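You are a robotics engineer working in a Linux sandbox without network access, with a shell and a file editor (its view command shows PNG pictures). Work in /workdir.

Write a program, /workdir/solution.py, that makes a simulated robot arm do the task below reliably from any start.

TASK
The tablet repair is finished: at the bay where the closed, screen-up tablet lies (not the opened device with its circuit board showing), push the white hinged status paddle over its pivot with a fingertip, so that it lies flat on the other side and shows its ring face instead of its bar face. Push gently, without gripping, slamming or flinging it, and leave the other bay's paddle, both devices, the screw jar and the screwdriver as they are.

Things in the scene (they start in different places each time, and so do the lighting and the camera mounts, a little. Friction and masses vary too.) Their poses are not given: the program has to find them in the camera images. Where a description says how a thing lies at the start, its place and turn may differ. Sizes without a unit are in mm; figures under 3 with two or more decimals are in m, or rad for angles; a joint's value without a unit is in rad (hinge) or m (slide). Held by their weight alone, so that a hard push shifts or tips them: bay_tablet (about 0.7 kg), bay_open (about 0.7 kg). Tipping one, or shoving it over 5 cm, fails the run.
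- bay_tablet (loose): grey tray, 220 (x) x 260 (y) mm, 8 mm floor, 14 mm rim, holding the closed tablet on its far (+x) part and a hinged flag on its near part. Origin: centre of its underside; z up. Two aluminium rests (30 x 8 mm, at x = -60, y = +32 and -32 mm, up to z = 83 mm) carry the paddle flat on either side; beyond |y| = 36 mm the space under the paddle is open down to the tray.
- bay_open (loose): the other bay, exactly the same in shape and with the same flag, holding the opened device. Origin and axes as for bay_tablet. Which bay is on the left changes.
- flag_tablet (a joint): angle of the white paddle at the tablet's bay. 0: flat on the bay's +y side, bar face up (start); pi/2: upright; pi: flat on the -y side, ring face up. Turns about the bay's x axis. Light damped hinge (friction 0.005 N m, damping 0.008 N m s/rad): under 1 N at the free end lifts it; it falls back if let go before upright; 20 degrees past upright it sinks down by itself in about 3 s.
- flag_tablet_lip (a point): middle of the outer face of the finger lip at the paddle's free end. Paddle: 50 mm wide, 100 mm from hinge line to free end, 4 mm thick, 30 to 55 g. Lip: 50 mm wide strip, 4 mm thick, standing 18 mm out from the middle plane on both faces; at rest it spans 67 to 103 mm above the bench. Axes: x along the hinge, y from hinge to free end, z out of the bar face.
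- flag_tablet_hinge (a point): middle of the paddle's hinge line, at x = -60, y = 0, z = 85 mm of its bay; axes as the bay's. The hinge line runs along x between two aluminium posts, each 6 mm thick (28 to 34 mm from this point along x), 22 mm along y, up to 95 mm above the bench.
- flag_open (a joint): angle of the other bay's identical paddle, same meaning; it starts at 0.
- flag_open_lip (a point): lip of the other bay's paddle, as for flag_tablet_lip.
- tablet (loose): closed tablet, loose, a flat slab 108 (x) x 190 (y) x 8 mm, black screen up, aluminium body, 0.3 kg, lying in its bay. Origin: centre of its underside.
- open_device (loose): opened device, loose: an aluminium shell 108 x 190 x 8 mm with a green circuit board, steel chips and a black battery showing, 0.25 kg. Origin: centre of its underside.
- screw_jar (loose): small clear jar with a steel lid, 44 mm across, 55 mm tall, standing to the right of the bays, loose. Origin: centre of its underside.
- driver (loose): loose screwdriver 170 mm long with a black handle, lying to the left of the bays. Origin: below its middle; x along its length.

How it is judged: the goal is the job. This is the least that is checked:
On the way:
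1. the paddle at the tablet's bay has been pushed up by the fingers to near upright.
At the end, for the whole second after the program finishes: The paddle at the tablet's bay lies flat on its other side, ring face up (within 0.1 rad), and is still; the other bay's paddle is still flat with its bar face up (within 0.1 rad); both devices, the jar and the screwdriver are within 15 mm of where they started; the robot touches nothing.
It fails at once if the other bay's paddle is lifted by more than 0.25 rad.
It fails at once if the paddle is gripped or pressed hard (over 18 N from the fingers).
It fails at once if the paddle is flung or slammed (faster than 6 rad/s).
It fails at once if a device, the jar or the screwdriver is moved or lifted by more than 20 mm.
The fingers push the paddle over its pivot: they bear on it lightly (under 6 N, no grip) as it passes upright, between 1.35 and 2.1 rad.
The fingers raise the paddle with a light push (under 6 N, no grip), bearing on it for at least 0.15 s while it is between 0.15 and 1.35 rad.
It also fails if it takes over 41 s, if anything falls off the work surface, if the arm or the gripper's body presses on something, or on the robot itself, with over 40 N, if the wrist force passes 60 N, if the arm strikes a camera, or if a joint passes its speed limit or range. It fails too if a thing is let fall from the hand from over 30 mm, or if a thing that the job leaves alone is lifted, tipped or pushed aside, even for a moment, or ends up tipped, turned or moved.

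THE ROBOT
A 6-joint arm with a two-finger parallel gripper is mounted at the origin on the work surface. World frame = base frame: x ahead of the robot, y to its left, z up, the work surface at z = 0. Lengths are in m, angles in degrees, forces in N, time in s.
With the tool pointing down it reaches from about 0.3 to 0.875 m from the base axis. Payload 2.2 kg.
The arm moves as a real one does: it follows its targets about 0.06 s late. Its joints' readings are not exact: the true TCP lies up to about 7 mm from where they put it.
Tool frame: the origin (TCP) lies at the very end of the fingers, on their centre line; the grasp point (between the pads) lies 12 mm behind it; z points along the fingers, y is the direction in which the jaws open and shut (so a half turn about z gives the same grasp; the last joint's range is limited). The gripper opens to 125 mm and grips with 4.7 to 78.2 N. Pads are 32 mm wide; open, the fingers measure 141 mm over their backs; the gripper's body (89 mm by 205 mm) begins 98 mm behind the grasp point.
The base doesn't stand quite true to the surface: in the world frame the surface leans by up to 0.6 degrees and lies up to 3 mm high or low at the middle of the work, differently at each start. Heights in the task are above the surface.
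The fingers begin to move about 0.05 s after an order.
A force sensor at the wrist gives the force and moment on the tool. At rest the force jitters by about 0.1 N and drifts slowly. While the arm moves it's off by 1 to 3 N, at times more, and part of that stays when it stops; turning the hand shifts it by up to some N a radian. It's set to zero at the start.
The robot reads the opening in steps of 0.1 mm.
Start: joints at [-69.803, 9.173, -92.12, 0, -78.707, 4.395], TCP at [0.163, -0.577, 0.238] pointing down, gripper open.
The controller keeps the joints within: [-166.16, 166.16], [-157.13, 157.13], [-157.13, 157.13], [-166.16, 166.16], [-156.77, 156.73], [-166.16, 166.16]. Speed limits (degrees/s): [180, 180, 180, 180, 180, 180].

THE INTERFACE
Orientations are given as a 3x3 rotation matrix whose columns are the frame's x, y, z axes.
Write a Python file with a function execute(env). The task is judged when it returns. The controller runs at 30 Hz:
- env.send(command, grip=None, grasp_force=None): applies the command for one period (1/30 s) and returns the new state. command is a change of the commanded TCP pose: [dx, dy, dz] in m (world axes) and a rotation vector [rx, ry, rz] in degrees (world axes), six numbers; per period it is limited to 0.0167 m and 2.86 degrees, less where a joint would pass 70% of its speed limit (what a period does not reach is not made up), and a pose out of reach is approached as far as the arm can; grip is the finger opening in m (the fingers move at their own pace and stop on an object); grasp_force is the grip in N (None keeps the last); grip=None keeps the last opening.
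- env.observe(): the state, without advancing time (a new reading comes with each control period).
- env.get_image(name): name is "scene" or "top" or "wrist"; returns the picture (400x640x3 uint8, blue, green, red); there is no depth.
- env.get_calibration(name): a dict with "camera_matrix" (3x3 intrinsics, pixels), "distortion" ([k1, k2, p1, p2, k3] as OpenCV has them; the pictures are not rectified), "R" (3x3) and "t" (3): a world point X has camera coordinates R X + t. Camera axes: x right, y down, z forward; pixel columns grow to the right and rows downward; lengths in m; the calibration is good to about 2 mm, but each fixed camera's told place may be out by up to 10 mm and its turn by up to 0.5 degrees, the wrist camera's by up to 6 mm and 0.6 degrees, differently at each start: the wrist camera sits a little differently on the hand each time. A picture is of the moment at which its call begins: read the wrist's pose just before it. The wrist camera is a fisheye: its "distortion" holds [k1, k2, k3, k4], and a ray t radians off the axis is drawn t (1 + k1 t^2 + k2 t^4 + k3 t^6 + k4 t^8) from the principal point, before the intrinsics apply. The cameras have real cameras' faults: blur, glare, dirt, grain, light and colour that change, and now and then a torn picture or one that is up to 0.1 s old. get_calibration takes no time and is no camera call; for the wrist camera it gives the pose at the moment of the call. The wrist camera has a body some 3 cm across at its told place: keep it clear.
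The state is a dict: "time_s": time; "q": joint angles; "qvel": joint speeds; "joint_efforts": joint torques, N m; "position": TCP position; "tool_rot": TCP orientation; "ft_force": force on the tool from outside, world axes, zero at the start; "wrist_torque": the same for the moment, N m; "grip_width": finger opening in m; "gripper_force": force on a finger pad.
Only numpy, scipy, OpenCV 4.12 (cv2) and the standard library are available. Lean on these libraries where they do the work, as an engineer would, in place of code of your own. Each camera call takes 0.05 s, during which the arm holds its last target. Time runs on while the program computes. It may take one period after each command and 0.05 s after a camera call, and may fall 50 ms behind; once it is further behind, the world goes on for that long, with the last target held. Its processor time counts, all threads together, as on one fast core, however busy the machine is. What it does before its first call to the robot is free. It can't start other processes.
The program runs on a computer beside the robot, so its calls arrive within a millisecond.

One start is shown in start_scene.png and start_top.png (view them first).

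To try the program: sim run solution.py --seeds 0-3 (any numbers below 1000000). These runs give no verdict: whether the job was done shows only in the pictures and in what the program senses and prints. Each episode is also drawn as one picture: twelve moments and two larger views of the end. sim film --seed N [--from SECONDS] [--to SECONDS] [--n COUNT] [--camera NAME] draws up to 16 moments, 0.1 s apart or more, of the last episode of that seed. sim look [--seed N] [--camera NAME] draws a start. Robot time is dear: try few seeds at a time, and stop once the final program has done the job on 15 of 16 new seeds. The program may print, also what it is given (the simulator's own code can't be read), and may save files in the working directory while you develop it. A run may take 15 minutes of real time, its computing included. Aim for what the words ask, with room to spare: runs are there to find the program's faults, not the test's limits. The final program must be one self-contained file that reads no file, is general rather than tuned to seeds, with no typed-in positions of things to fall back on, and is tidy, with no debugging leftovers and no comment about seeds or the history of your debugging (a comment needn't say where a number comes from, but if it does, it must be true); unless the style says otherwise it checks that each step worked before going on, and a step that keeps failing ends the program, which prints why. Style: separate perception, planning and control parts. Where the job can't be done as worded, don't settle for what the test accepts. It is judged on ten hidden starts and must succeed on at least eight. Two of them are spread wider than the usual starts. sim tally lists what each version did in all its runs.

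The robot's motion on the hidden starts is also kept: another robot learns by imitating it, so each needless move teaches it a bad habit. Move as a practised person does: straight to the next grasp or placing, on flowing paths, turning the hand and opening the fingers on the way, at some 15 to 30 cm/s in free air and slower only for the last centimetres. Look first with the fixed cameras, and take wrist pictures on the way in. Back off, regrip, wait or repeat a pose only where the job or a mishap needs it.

View /workdir/start_scene.png

View /workdir/start_top.png

```bash
cd /workdir; ls -la; sim --help; sim run --help; sim look --help; nproc
```

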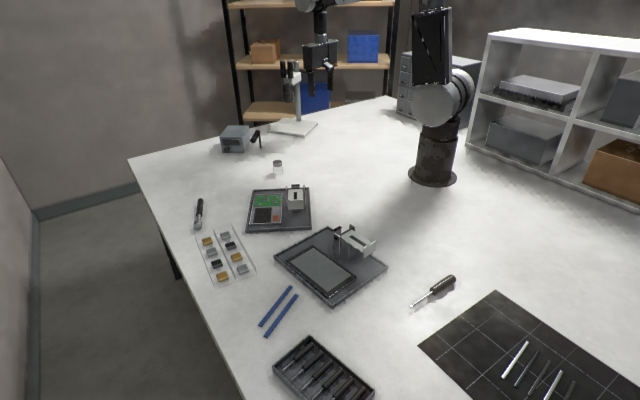

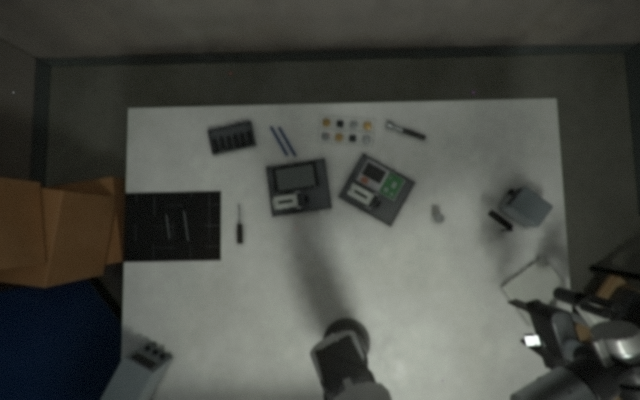

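```text
total 612
drwxr-xr-x  3 agent agent   4096 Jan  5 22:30 .
drwxr-xr-x 23 root  root    4096 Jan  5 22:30 ..
drwxr-xr-x  2 agent agent   4096 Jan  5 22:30 pics
-rw-r--r--  1 agent agent 306151 Jan  1  1970 start_scene.png
-rw-r--r--  1 agent agent 305040 Jan  1  1970 start_top.png
usage: sim [-h] {run,look,film,tally} ...

positional arguments:
  {run,look,film,tally}

options:
  -h, --help            show this help message and exit
usage: sim run [-h] [--seeds SEEDS] [--film] program

positional arguments:
  program

options:
  -h, --help     show this help message and exit
  --seeds SEEDS
  --film
usage: sim look [-h] [--seed SEED] [--camera CAMERA]

options:
  -h, --help       show this help message and exit
  --seed SEED
  --camera CAMERA
4
```

```bash
cd /workdir; sim film --help; sim look --seed 1; sim look --seed 1 --camera wrist; sim look --seed 2 --camera top; ls -la pics; python3 -c "import cv2,scipy,sys;print(cv2.__version__,scipy.__version__,sys.version)"; python3 -c "import matplotlib"; sim tally
```

```text
usage: sim film [-h] [--seed SEED] [--from START] [--to STOP] [--n N]
                [--camera CAMERA]

options:
  -h, --help       show this help message and exit
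  --seed SEED
  --from START
  --to STOP
  --n N
  --camera CAMERA
picture: /workdir/pics/look_1.png
picture: /workdir/pics/look_2.png
picture: /workdir/pics/look_3.png
total 796
drwxr-xr-x 2 agent agent   4096 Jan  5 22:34 .
drwxr-xr-x 3 agent agent   4096 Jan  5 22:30 ..
-rw-r--r-- 1 agent agent 307257 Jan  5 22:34 look_1.png
-rw-r--r-- 1 agent agent 169082 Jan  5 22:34 look_2.png
-rw-r--r-- 1 agent agent 322510 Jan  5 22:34 look_3.png
4.12.0 1.16.1 3.13.15 (main, Aug  5 2026, 12:25:43) [GCC 15.3.0]
no runs yet
Traceback (most recent call last):
  File "<string>", line 1, in <module>
    import matplotlib
ModuleNotFoundError: No module named 'matplotlib'
```

View /workdir/pics/look_1.png

View /workdir/pics/look_2.png

View /workdir/pics/look_3.png

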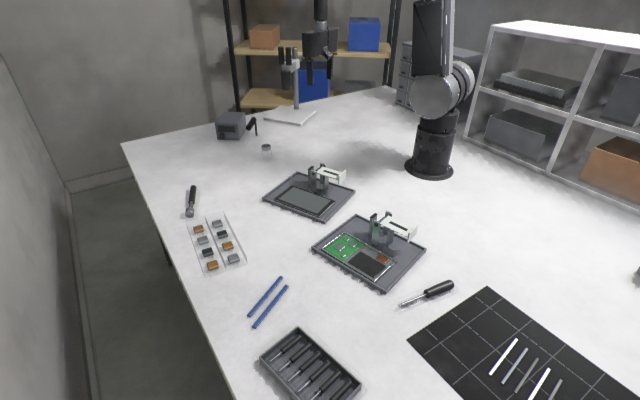

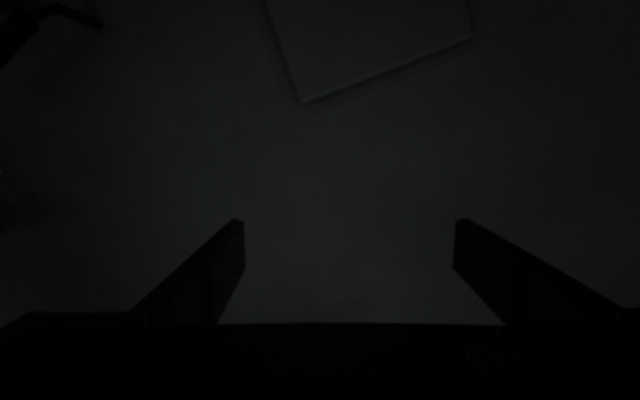

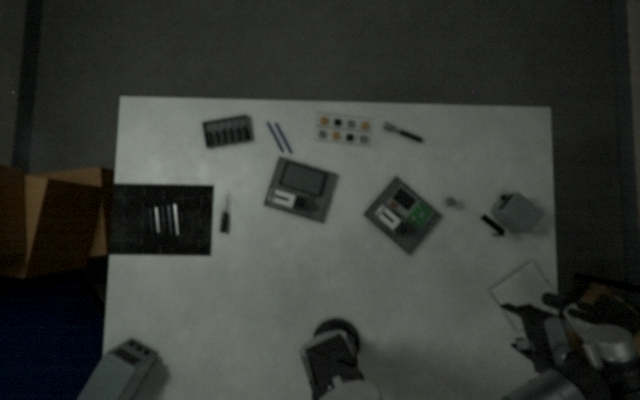

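```bash
cd /workdir; mkdir -p data; cat > cap.py <<'E'
import numpy as np, pickle, time, os
def execute(env):
    d={'state':env.observe()}
    for n in ('top','scene','wrist'):
        d[n]=(env.get_calibration(n),[env.get_image(n) for _ in range(3)])
    k=abs(hash(d['top'][0]['t'][0]))%100000
    pickle.dump(d,open(f'/workdir/data/cap_{k}.pkl','wb'))
    print(k,d['state'])
    for n in ('top','scene','wrist'):
        c=d[n][0]; print(n,c,-np.array(c['R']).T@np.array(c['t']))
E
sim run cap.py --seeds 0-5 | cut -c1-900; ls data pics
```

```text
seed 0: ran (1.75 s)
  peaks (forces smoothed over 0.04 s; joint_speed as a share of its limit): {'wrist_N': 0.84, 'joint_speed': 0.0}
  printed:
    24912 {'time_s': 0.0, 'q': array([-69.79733877,   9.52302375, -92.69237039,   0.13819357,
           -78.69358803,   4.39431813]), 'qvel': array([-0.0101732 ,  0.34668126, -0.6725245 ,  0.08617125, -0.2400474 ,
            0.0023064 ]), 'joint_efforts': array([-1.10304668e-01, -3.92996573e+01,  3.00751415e+01, -1.84406586e+00,
           -9.18010317e-02,  2.38251366e-03]), 'position': array([ 0.16241139, -0.57171958,  0.22941383]), 'tool_rot': array([[ 0.27192121, -0.962314  , -0.0032587 ],
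           [-0.96218652, -0.27193837,  0.01570427],
           [-0.01599861, -0.00113484, -0.99987137]]), 'ft_force': array([0., 0., 0.]), 'wrist_torque': array([-7.94501187e-05, -1.11788855e-03,  6.76222411e-04]), 'gripper_force': 0.0, 'grip_width': 0.12500799999999998}
    top {'camera_matrix': array([[289.35555556,   0.        , 334.23333333],
           [  0.        , 289.35555556, 202.58888889],
           [  0.        ,   0.        ,   1.        ]]), 'distortion': array([0., 0., 0., 0., 0.]), 'R': array([[-0.01019852, -0.99994114, -0.00370135],
           [-0.99791235,  0.01041375, -0.06373769],
           [ 0.06377248,  0.0030436 , -0.99795982]]), 't': array([0.02189016, 0.58642968, 1.18546657])} [0.50982852 0.01217385 1.22050671]
    scene {'camera_matrix': array([[360.275     ,   0.        , 318.41666667],
           [  0.        , 359.83333333, 201.28333333],
           [  0.        ,   0.        ,   1.        ]]), 'distortion': array([-5.351e-02,  6.217e-02,  3.000e-05,  8.800e-04, -2.040e-02]), 'R': array([[-0.8453216 ,  0.53406335,  0.01441309],
           [ 0.30307228,  0.50157409, -0.81029046],
           [-0.43997567, -0.68058782, -0.58585121]]), 't': array([ 0.45730752, -0.12740352,  1.50401441])} [1.08691414 0.84328501 0.77130359]
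    wrist {'camera_matrix': array([[352.83333333,   0.        , 319.5       ],
           [  0.        , 353.72222222, 199.5       ],
           [  0.        ,   0.        ,   1.        ]]), 'distortion': array([ 0.36997,  1.08953, -2.08584,  0.91086]), 'R': array([[-0.96234207, -0.27183863, -0.00122146],
           [-0.26468875,  0.93598777,  0.23209213],
           [-0.06194834,  0.22367533, -0.97269304]]), 't': array([0.02122072, 0.54845636, 0.57424343])} [ 0.20116525 -0.63602392  0.4312961 ]
seed 1: ran (1.75 s)
  peaks (forces smoothed over 0.04 s; joint_speed as a share of its limit): {'wrist_N': 0.12, 'joint_speed': 0.0}
  printed:
    13600 {'time_s': 0.0, 'q': array([-69.80585277,   9.17474949, -92.71266102,   0.13604875,
           -78.69718256,   4.39451452]), 'qvel': array([-0.03001466,  0.05540635, -0.1076833 , -0.02023955,  0.09181898,
            0.08255769]), 'joint_efforts': array([ 3.02195128e-01, -4.37748870e+01,  3.02937821e+01, -1.78532822e+00,
           -8.28593462e-02,  5.72642966e-03]), 'position': array([ 0.16247006, -0.57217602,  0.23283341]), 'tool_rot': array([[ 0.27180789, -0.9623506 , -0.00133656],
           [-0.96229586, -0.27180685,  0.01037896],
           [-0.01035148, -0.00153492, -0.99994524]]), 'ft_force': array([0., 0., 0.]), 'wrist_torque': array([0.01295696, 0.00863748, 0.00488233]), 'gripper_force': 0.0, 'grip_width': 0.12500799999999998}
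    top {'camera_matrix': array([[289.35555556,   0.        , 334.23333333],
           [  0.        , 289.35555556, 202.58888889],
           [  0.        ,   0.        ,   1.        ]]), 'distortion': array([0., 0., 0., 0., 0.]), 'R': array([[-0.02004778, -0.99979057, -0.00411175],
           [-0.99761901,  0.02027533, -0.06591833],
           [ 0.06598789,  0.00278045, -0.99781655]]), 't': array([0.04677599, 0.5770707 , 1.20069706])} [0.49740299 0.03172742 1.23630727]
    scene {'camera_matrix': array([[360.275     ,   0.        , 318.41666667],
           [  0.        , 359.83333333, 201.28333333],
           [  0.        ,   0.        ,   1.        ]]), 'distortion': array([-5.351e-02,  6.217e-02,  3.000e-05,  8.800e-04, -2.040e-02]), 'R': array([[-0.83649555,  0.54781418,  0.01322194],
           [ 0.30343636,  0.48316006, -0.82126898],
           [-0.45629111, -0.68297582, -0.57038798]]), 't': array([ 0.45493334, -0.14395714,  1.47498327])} [1.0972533  0.82771332 0.7170701 ]
    wrist {'camera_matrix': array([[352.83333333,   0.        , 319.5       ],
           [  0.        , 353.72222222, 199.5       ],
           [  0.        ,   0.        ,   1.        ]]), 'distortion': array([ 0.36997,  1.08953, -2.08584,  0.91086]), 'R': array([[-0.96235943, -0.27177509, -0.00161859],
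           [-0.26510148,  0.93738268,  0.22590908],
           [-0.05987923,  0.21783483, -0.97414705]]), 't': array([0.02132596, 0.55057298, 0.57472542])} [ 0.20089507 -0.63549693  0.43552215]
seed 2: ran (1.75 s)
  peaks (forces smoothed over 0.04 s; joint_speed as a share of its limit): {'wrist_N': 0.15, 'joint_speed': 0.0}
  printed:
    3932 {'time_s': 0.0, 'q': array([-69.79694857,   9.17415775, -92.12530115,   0.14531318,
           -78.71122944,   4.39461514]), 'qvel': array([-0.01158575, -0.04416365,  0.08940184,  0.05130595,  0.12648427,
           -0.0950657 ]), 'joint_efforts': array([-2.06248822e-01, -4.35639444e+01,  3.41136478e+01, -1.90415853e+00,
            4.09785009e-02, -4.37394488e-03]), 'position': array([ 0.16436463, -0.57687672,  0.23827582]), 'tool_rot': array([[ 2.71944401e-01, -9.62310288e-01,  2.26989188e-03],
           [-9.62312891e-01, -2.71942699e-01,  1.03341288e-03],
           [-3.77183321e-04, -2.46537706e-03, -9.99996890e-01]]), 'ft_force': array([0., 0., 0.]), 'wrist_torque': array([-0.0001989 ,  0.00188236,  0.00141948]), 'gripper_force': 0.0, 'grip_width': 0.12500799999999998}
    top {'camera_matrix': array([[289.35555556,   0.        , 334.23333333],
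           [  0.        , 289.35555556, 202.58888889],
           [  0.        ,   0.        ,   1.        ]]), 'distortion': array([0., 0., 0., 0., 0.]), 'R': array([[ 0.01391533, -0.9997454 ,  0.01776255],
           [-0.99722324, -0.01517558, -0.07290751],
           [ 0.0731585 , -0.0166987 , -0.99718052]]), 't': array([0.00837388, 0.58985484, 1.20546699])} [0.49991027 0.03745286 1.2449243 ]
    scene {'camera_matrix': array([[360.275     ,   0.        , 318.41666667],
           [  0.        , 359.83333333, 201.28333333],
           [  0.        ,   0.        ,   1.        ]]), 'distortion': array([-5.351e-02,  6.217e-02,  3.000e-05,  8.800e-04, -2.040e-02]), 'R': array([[-0.83928827,  0.54339978, -0.01766009],
           [ 0.32607366,  0.47710189, -0.81611872],
           [-0.43505307, -0.69071736, -0.57761437]]), 't': array([ 0.47658164, -0.15243235,  1.50278142])} [1.10348322 0.85174861 0.75204173]
    wrist {'camera_matrix': array([[352.83333333,   0.        , 319.5       ],
           [  0.        , 353.72222222, 199.5       ],
           [  0.        ,   0.        ,   1.        ]]), 'distortion': array([ 0.36997,  1.08953, -2.08584,  0.91086]), 'R': array([[-0.96232228, -0.27189951, -0.00254591],
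           [-0.26600568,  0.93943919,  0.21609024],
           [-0.05636311,  0.20862568, -0.97637008]]), 't': array([0.02202152, 0.55795869, 0.57585616])} [ 0.20206902 -0.638319    0.44173536]
seed 3: ran (1.75 s)
  peaks (forces smoothed over 0.04 s; joint_speed as a share of its limit): {'wrist_N': 0.13, 'joint_speed': 0.0}
  printed:
    20080 {'time_s': 0.0, 'q': array([-69.7948304 ,   9.17472683, -92.71221305,   0.14635347,
           -78.69516766,   4.394578  ]), 'qvel': array([-0.02979621,  0.07527523, -0.03098057,  0.07352149, -0.01726876,
           -0.04334677]), 'joint_efforts': array([-3.89748186e-01, -4.39275753e+01,  3.02625452e+01, -1.90369655e+00,
           -1.04860062e-01, -1.02246496e-03]), 'position': array([ 0.16265065, -0.5721354 ,  0.23282693]), 'tool_rot': array([[ 0.27195808, -0.9623084 , -0.00115805],
           [-0.96225374, -0.27195514,  0.01039881],
           [-0.0103218 , -0.00171371, -0.99994526]]), 'ft_force': array([0., 0., 0.]), 'wrist_torque': array([-0.0102003 ,  0.00159765,  0.00777594]), 'gripper_force': 0.0, 'grip_width': 0.12500799999999998}
    top {'camera_matrix': array([[289.35555556,   0.        , 334.23333333],
           [  0.        , 289.35555556, 202.58888889],
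           [  0.        ,   0.        ,   1.        ]]), 'distortion': array([0., 0., 0., 0., 0.]), 'R': array([[ 0.02364881, -0.99967459, -0.00956247],
           [-0.99850426, -0.02314732, -0.04953223],
           [ 0.04929477,  0.01071954, -0.99872675]]), 't': array([0.02595666, 0.5637164 , 1.21599582])} [0.50231716 0.02596182 1.24261789]
    scene {'camera_matrix': array([[360.275     ,   0.        , 318.41666667],
           [  0.        , 359.83333333, 201.28333333],
           [  0.        ,   0.        ,   1.        ]]), 'distortion': array([-5.351e-02,  6.217e-02,  3.000e-05,  8.800e-04, -2.040e-02]), 'R': array([[-0.84133437,  0.54031164, -0.01482607],
           [ 0.3238521 ,  0.48193877, -0.81415897],
           [-0.43275431, -0.68978138, -0.58045271]]), 't': array([ 0.48085258, -0.14762537,  1.49165115])} [1.09788505 0.84024933 0.75277159]
    wrist {'camera_matrix': array([[352.83333333,   0.        , 319.5       ],
           [  0.        , 353.72222222, 199.5       ],
           [  0.        ,   0.        ,   1.        ]]), 'distortion': array([ 0.36997,  1.08953, -2.08584,  0.91086]), 'R': array([[-0.96231869, -0.27191824, -0.00179224],
           [-0.2652805 ,  0.93733892,  0.22588051],
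           [-0.0597411 ,  0.21784448, -0.97415337]]), 't': array([0.02145304, 0.55059728, 0.57470901])} [ 0.20104112 -0.63545998  0.43552397]
seed 4: ran (1.75 s)
  peaks (forces smoothed over 0.04 s; joint_speed as a share of its limit): {'wrist_N': 0.83, 'joint_speed': 0.0}
  printed:
    31216 {'time_s': 0.0, 'q': array([-69.80302053,   9.52515001, -92.69139087,   0.13330697,
           -78.71302991,   4.39442028]), 'qvel': array([-0.08744973,  0.40857469, -0.59453398,  0.09058573, -0.19124553,
           -0.01111009]), 'joint_efforts': array([ 2.49645498e-01, -3.95399421e+01,  3.00188592e+01, -1.78254934e+00,
           -9.10617566e-02, -3.21382922e-03]), 'position': array([ 0.16227975, -0.57162711,  0.22940805]), 'tool_rot': array([[ 0.27183893, -0.96233655, -0.00345955],
           [-0.96220385, -0.27185902,  0.01601301],
           [-0.01635042, -0.00102417, -0.9998658 ]]), 'ft_force': array([0., 0., 0.]), 'wrist_torque': array([ 0.00180945, -0.00338428,  0.01583677]), 'gripper_force': 0.0, 'grip_width': 0.12500799999999998}
    top {'camera_matrix': array([[289.35555556,   0.        , 334.23333333],
           [  0.        , 289.35555556, 202.58888889],
           [  0.        ,   0.        ,   1.        ]]), 'distortion': array([0., 0., 0., 0., 0.]), 'R': array([[ 0.00931681, -0.99985843, -0.01401096],
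           [-0.99737179, -0.00828501, -0.07197829],
           [ 0.07185202,  0.01464474, -0.99730779]]), 't': array([0.03231199, 0.58449835, 1.20159787])} [0.49632389 0.0195529  1.24088683]
    scene {'camera_matrix': array([[360.275     ,   0.        , 318.41666667],
           [  0.        , 359.83333333, 201.28333333],
           [  0.        ,   0.        ,   1.        ]]), 'distortion': array([-5.351e-02,  6.217e-02,  3.000e-05,  8.800e-04, -2.040e-02]), 'R': array([[-0.83085722,  0.55648491, -0.00090773],
           [ 0.31119312,  0.46327193, -0.82978188],
           [-0.46134057, -0.68971275, -0.5580871 ]]), 't': array([ 0.43753279, -0.1249004 ,  1.5270414 ])} [1.10688157 0.86760237 0.74897918]
    wrist {'camera_matrix': array([[352.83333333,   0.        , 319.5       ],
           [  0.        , 353.72222222, 199.5       ],
           [  0.        ,   0.        ,   1.        ]]), 'distortion': array([ 0.36997,  1.08953, -2.08584,  0.91086]), 'R': array([[-0.96236353, -0.27176314, -0.00111206],
           [-0.26456928,  0.93593763,  0.23243031],
           [-0.06212517,  0.22397667, -0.97261242]]), 't': array([0.02115246, 0.54821207, 0.57438755])} [ 0.20108035 -0.63599326  0.43125889]
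seed 5: ran (1.75 s)
  peaks (forces smoothed over 0.04 s; joint_speed as a share of its limit): {'wrist_N': 0.15, 'joint_speed': 0.0}
  printed:
    60728 {'time_s': 0.0, 'q': array([-69.79761726,   9.53483095, -92.12489808,   0.14466571,
           -78.73083576,   4.39442263]), 'qvel': array([ 0.0850539 ,  0.10381245, -0.00195435, -0.04529714,  0.00772744,
           -0.02923051]), 'joint_efforts': array([-1.80274248e-01, -3.94420699e+01,  3.40694080e+01, -1.87869450e+00,
            4.73986537e-02,  2.78183634e-03]), 'position': array([ 0.16408437, -0.57614776,  0.23451785]), 'tool_rot': array([[ 2.71930916e-01, -9.62316775e-01, -2.99332198e-05],
           [-9.62291413e-01, -2.71923975e-01,  7.25175786e-03],
           [-6.98662779e-03, -1.94317268e-03, -9.99973705e-01]]), 'ft_force': array([0., 0., 0.]), 'wrist_torque': array([-0.01524116, -0.00536049, -0.00130028]), 'gripper_force': 0.0, 'grip_width': 0.12500799999999998}
    top {'camera_matrix': array([[289.35555556,   0.        , 334.23333333],
           [  0.        , 289.35555556, 202.58888889],
           [  0.        ,   0.        ,   1.        ]]), 'distortion': array([0., 0., 0., 0., 0.]), 'R': array([[-0.01889037, -0.99978019,  0.009095  ],
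           [-0.99804354,  0.01831373, -0.0597804 ],
           [ 0.05960069, -0.01020648, -0.99817012]]), 't': array([0.0293355 , 0.57113454, 1.1937877 ])} [0.49942073 0.03105382 1.22547905]
    scene {'camera_matrix': array([[360.275     ,   0.        , 318.41666667],
           [  0.        , 359.83333333, 201.28333333],
           [  0.        ,   0.        ,   1.        ]]), 'distortion': array([-5.351e-02,  6.217e-02,  3.000e-05,  8.800e-04, -2.040e-02]), 'R': array([[-0.85960464,  0.51032254,  0.02551017],
           [ 0.27461788,  0.50352489, -0.81917501],
           [-0.43088848, -0.69716109, -0.57297603]]), 't': array([ 0.49785823, -0.10145687,  1.48375446])} [1.09515582 0.83143367 0.75434435]
    wrist {'camera_matrix': array([[352.83333333,   0.        , 319.5       ],
           [  0.        , 353.72222222, 199.5       ],
           [  0.        ,   0.        ,   1.        ]]), 'distortion': array([ 0.36997,  1.08953, -2.08584,  0.91086]), 'R': array([[-0.96233031, -0.27187551, -0.00202201],
           [-0.26548994,  0.93807269,  0.22256394],
           [-0.05861289,  0.21471685, -0.974916  ]]), 't': array([0.02182577, 0.5556185 , 0.5755457 ])} [ 0.20224912 -0.63885601  0.4374922 ]
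6 run
data:
cap_13600.pkl
cap_20080.pkl
cap_24912.pkl
cap_31216.pkl
cap_3932.pkl
cap_60728.pkl

pics:
look_1.png
look_2.png
look_3.png
```

```bash
cd /workdir; cat > v.py <<'E'
import pickle,glob,cv2,numpy as np
T=[];S=[]
for f in sorted(glob.glob('data/cap_*')):
    d=pickle.load(open(f,'rb'))
    T.append(cv2.resize(d['top'][1][0][130:280,230:470],None,fx=3,fy=3,interpolation=cv2.INTER_CUBIC))
    S.append(cv2.resize(d['scene'][1][0][160:310,210:450],None,fx=3,fy=3,interpolation=cv2.INTER_CUBIC))
for n,L in (('T',T),('S',S)):
    cv2.imwrite(f'pics/{n}.png',np.vstack([np.hstack(L[i:i+2]) for i in (0,2,4)]))
E
python3 v.py
```

View /workdir/pics/T.png

View /workdir/pics/S.png

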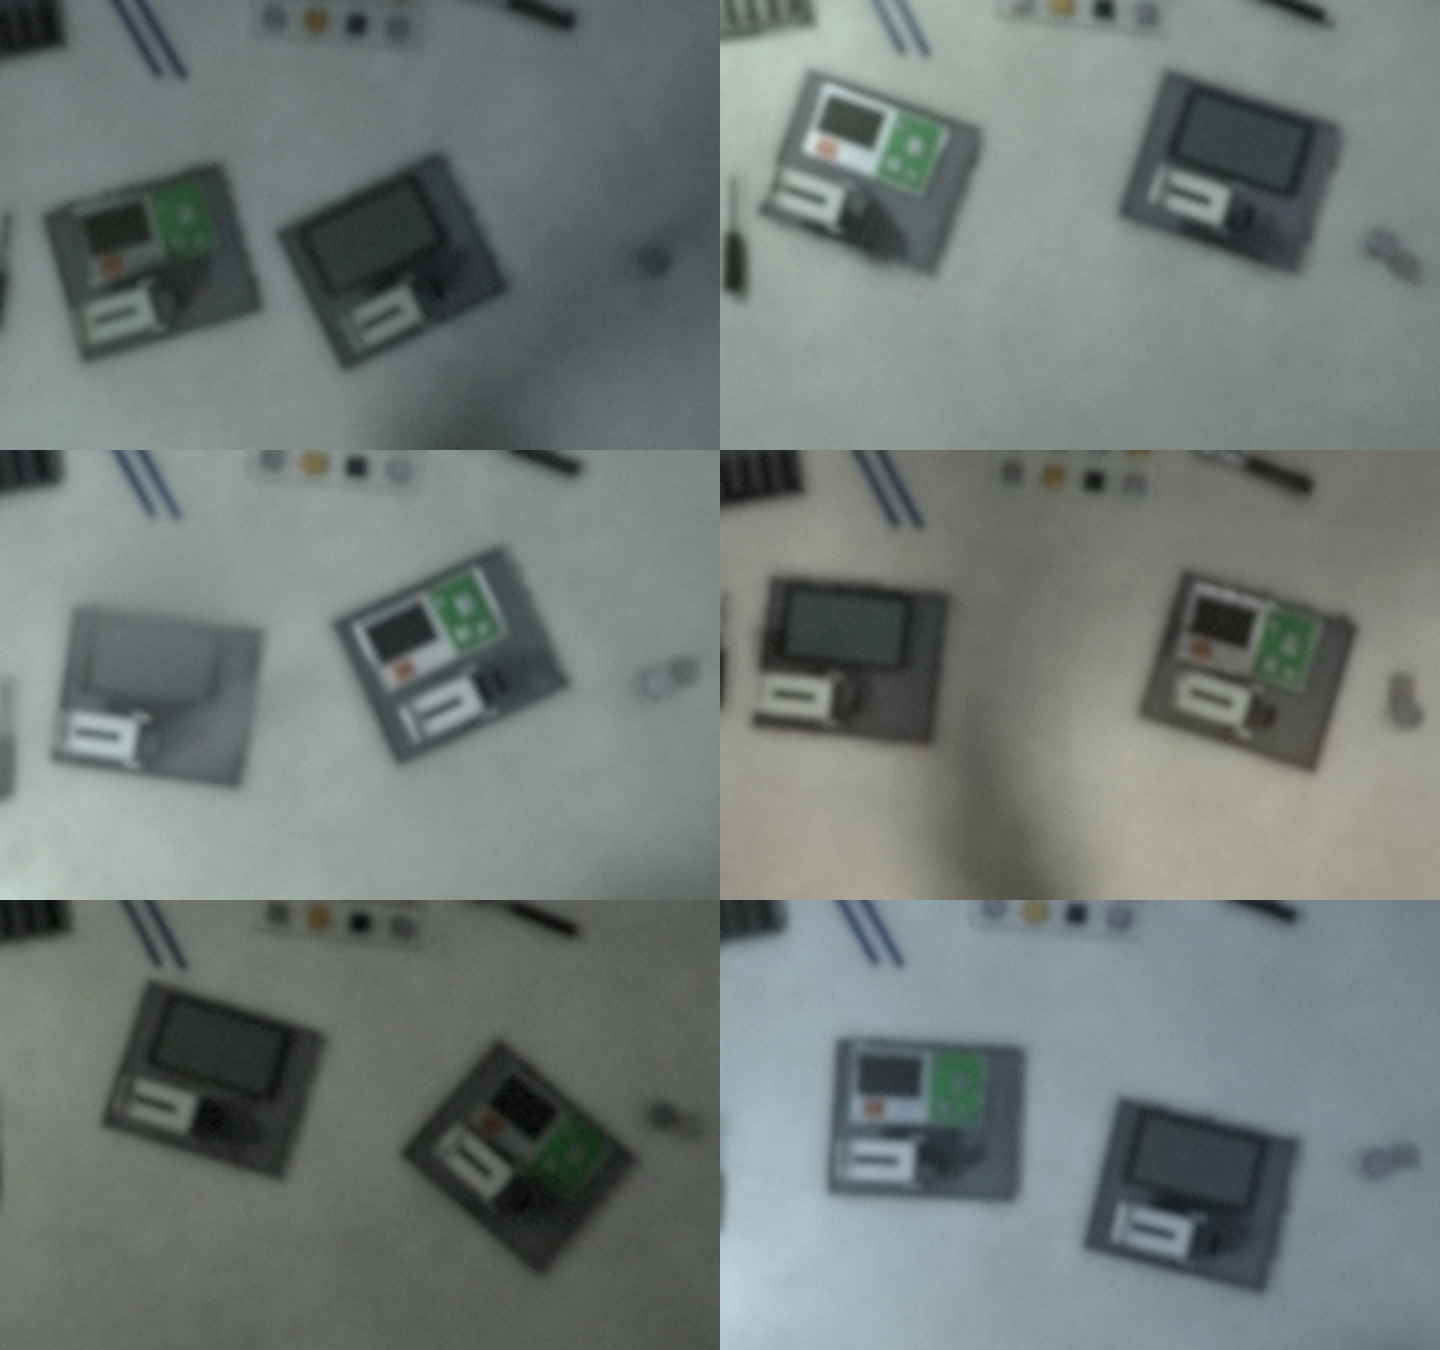

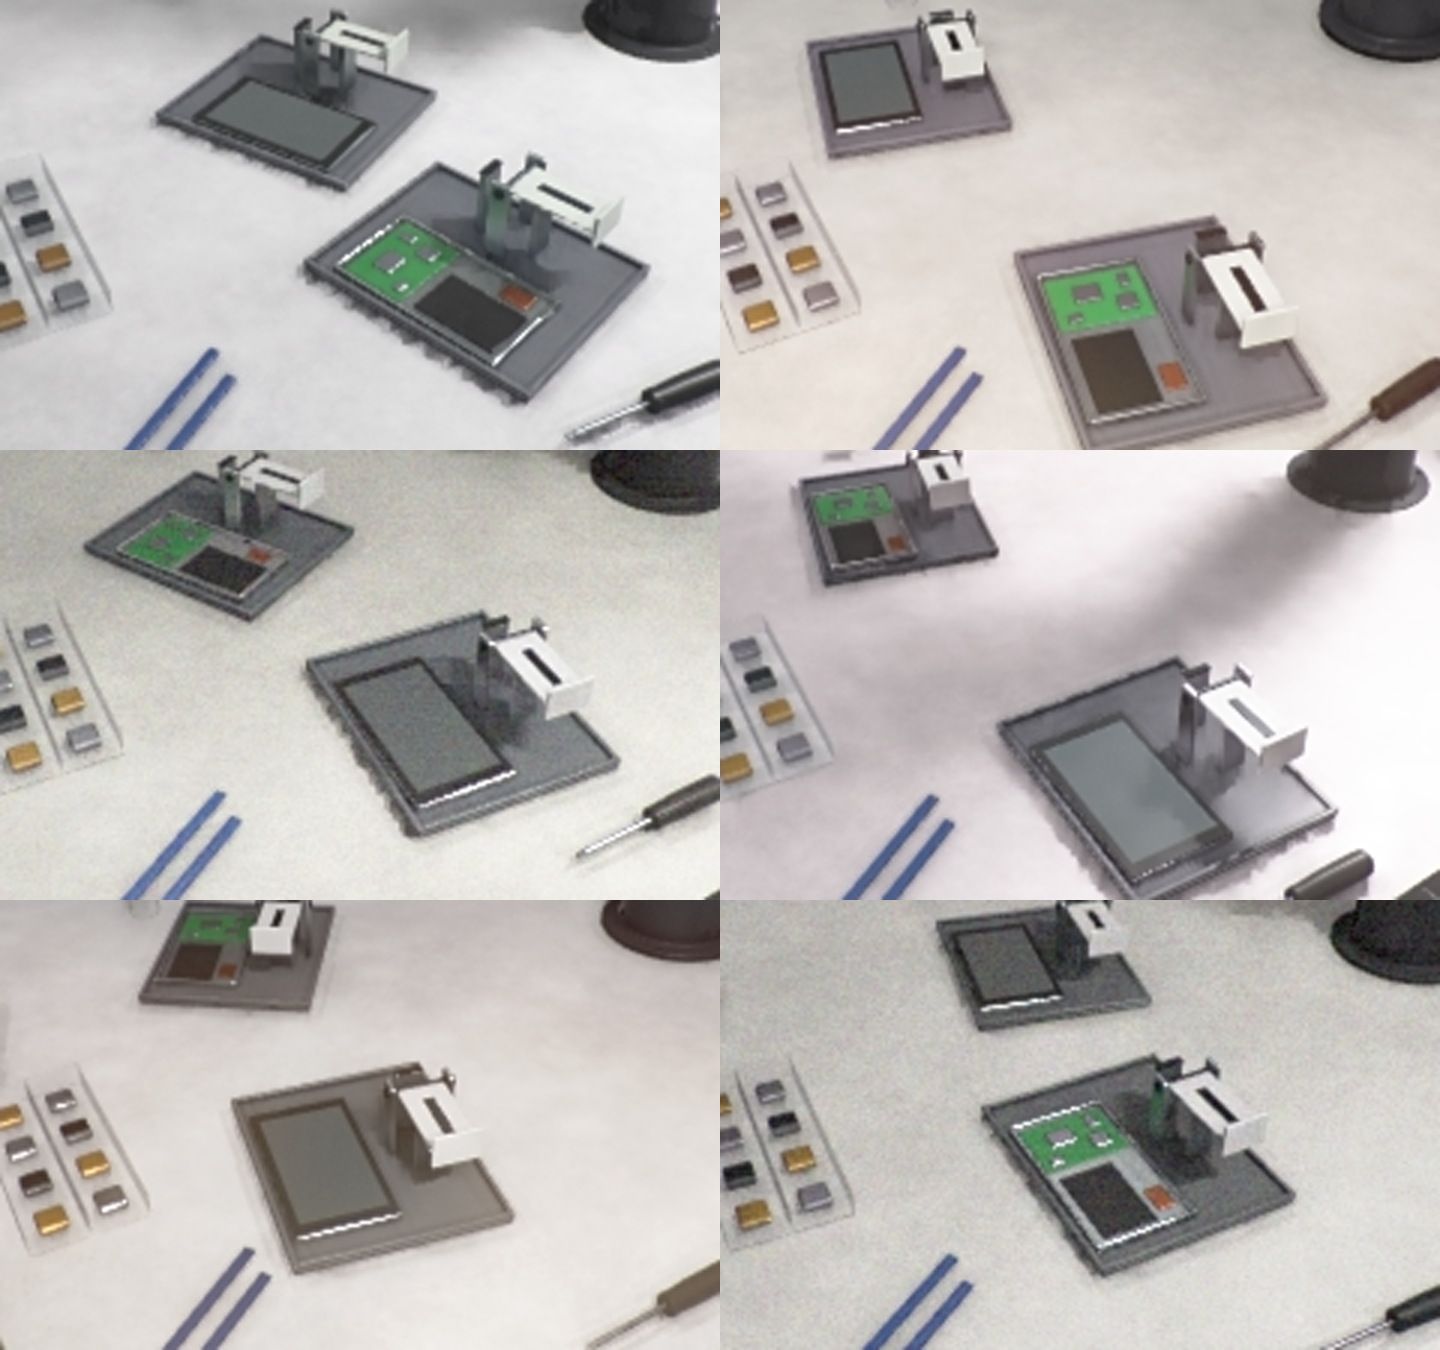

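```bash
cd /workdir; cat > v.py <<'E'
import pickle,glob,cv2,numpy as np
T=[];S=[]
for f in sorted(glob.glob('data/cap_*')):
    d=pickle.load(open(f,'rb'))
    print([round(i.mean(),1) for i in d['wrist'][1]])
    w=d['wrist'][1][2].astype(float); T.append(np.clip(w*140/np.median(w),0,255).astype(np.uint8))
    s=np.mean(d['scene'][1],0).astype(np.uint8)
    S.append(cv2.resize(s[0:110,285:360],None,fx=4,fy=4,interpolation=cv2.INTER_CUBIC))
cv2.imwrite('pics/T.png',np.vstack([np.hstack(T[i:i+2]) for i in (0,2,4)]))
cv2.imwrite('pics/S.png',np.hstack(S))
E
python3 v.py; sim look --camera foo
```

View /workdir/pics/T.png

View /workdir/pics/S.png

```text
[np.float64(14.1), np.float64(14.1), np.float64(14.1)]
[np.float64(45.2), np.float64(45.4), np.float64(45.4)]
[np.float64(107.9), np.float64(107.3), np.float64(106.8)]
[np.float64(120.0), np.float64(120.0), np.float64(119.4)]
[np.float64(92.8), np.float64(92.8), np.float64(94.4)]
[np.float64(16.2), np.float64(15.9), np.float64(15.9)]
refused: cameras: scene, top, wrist
```

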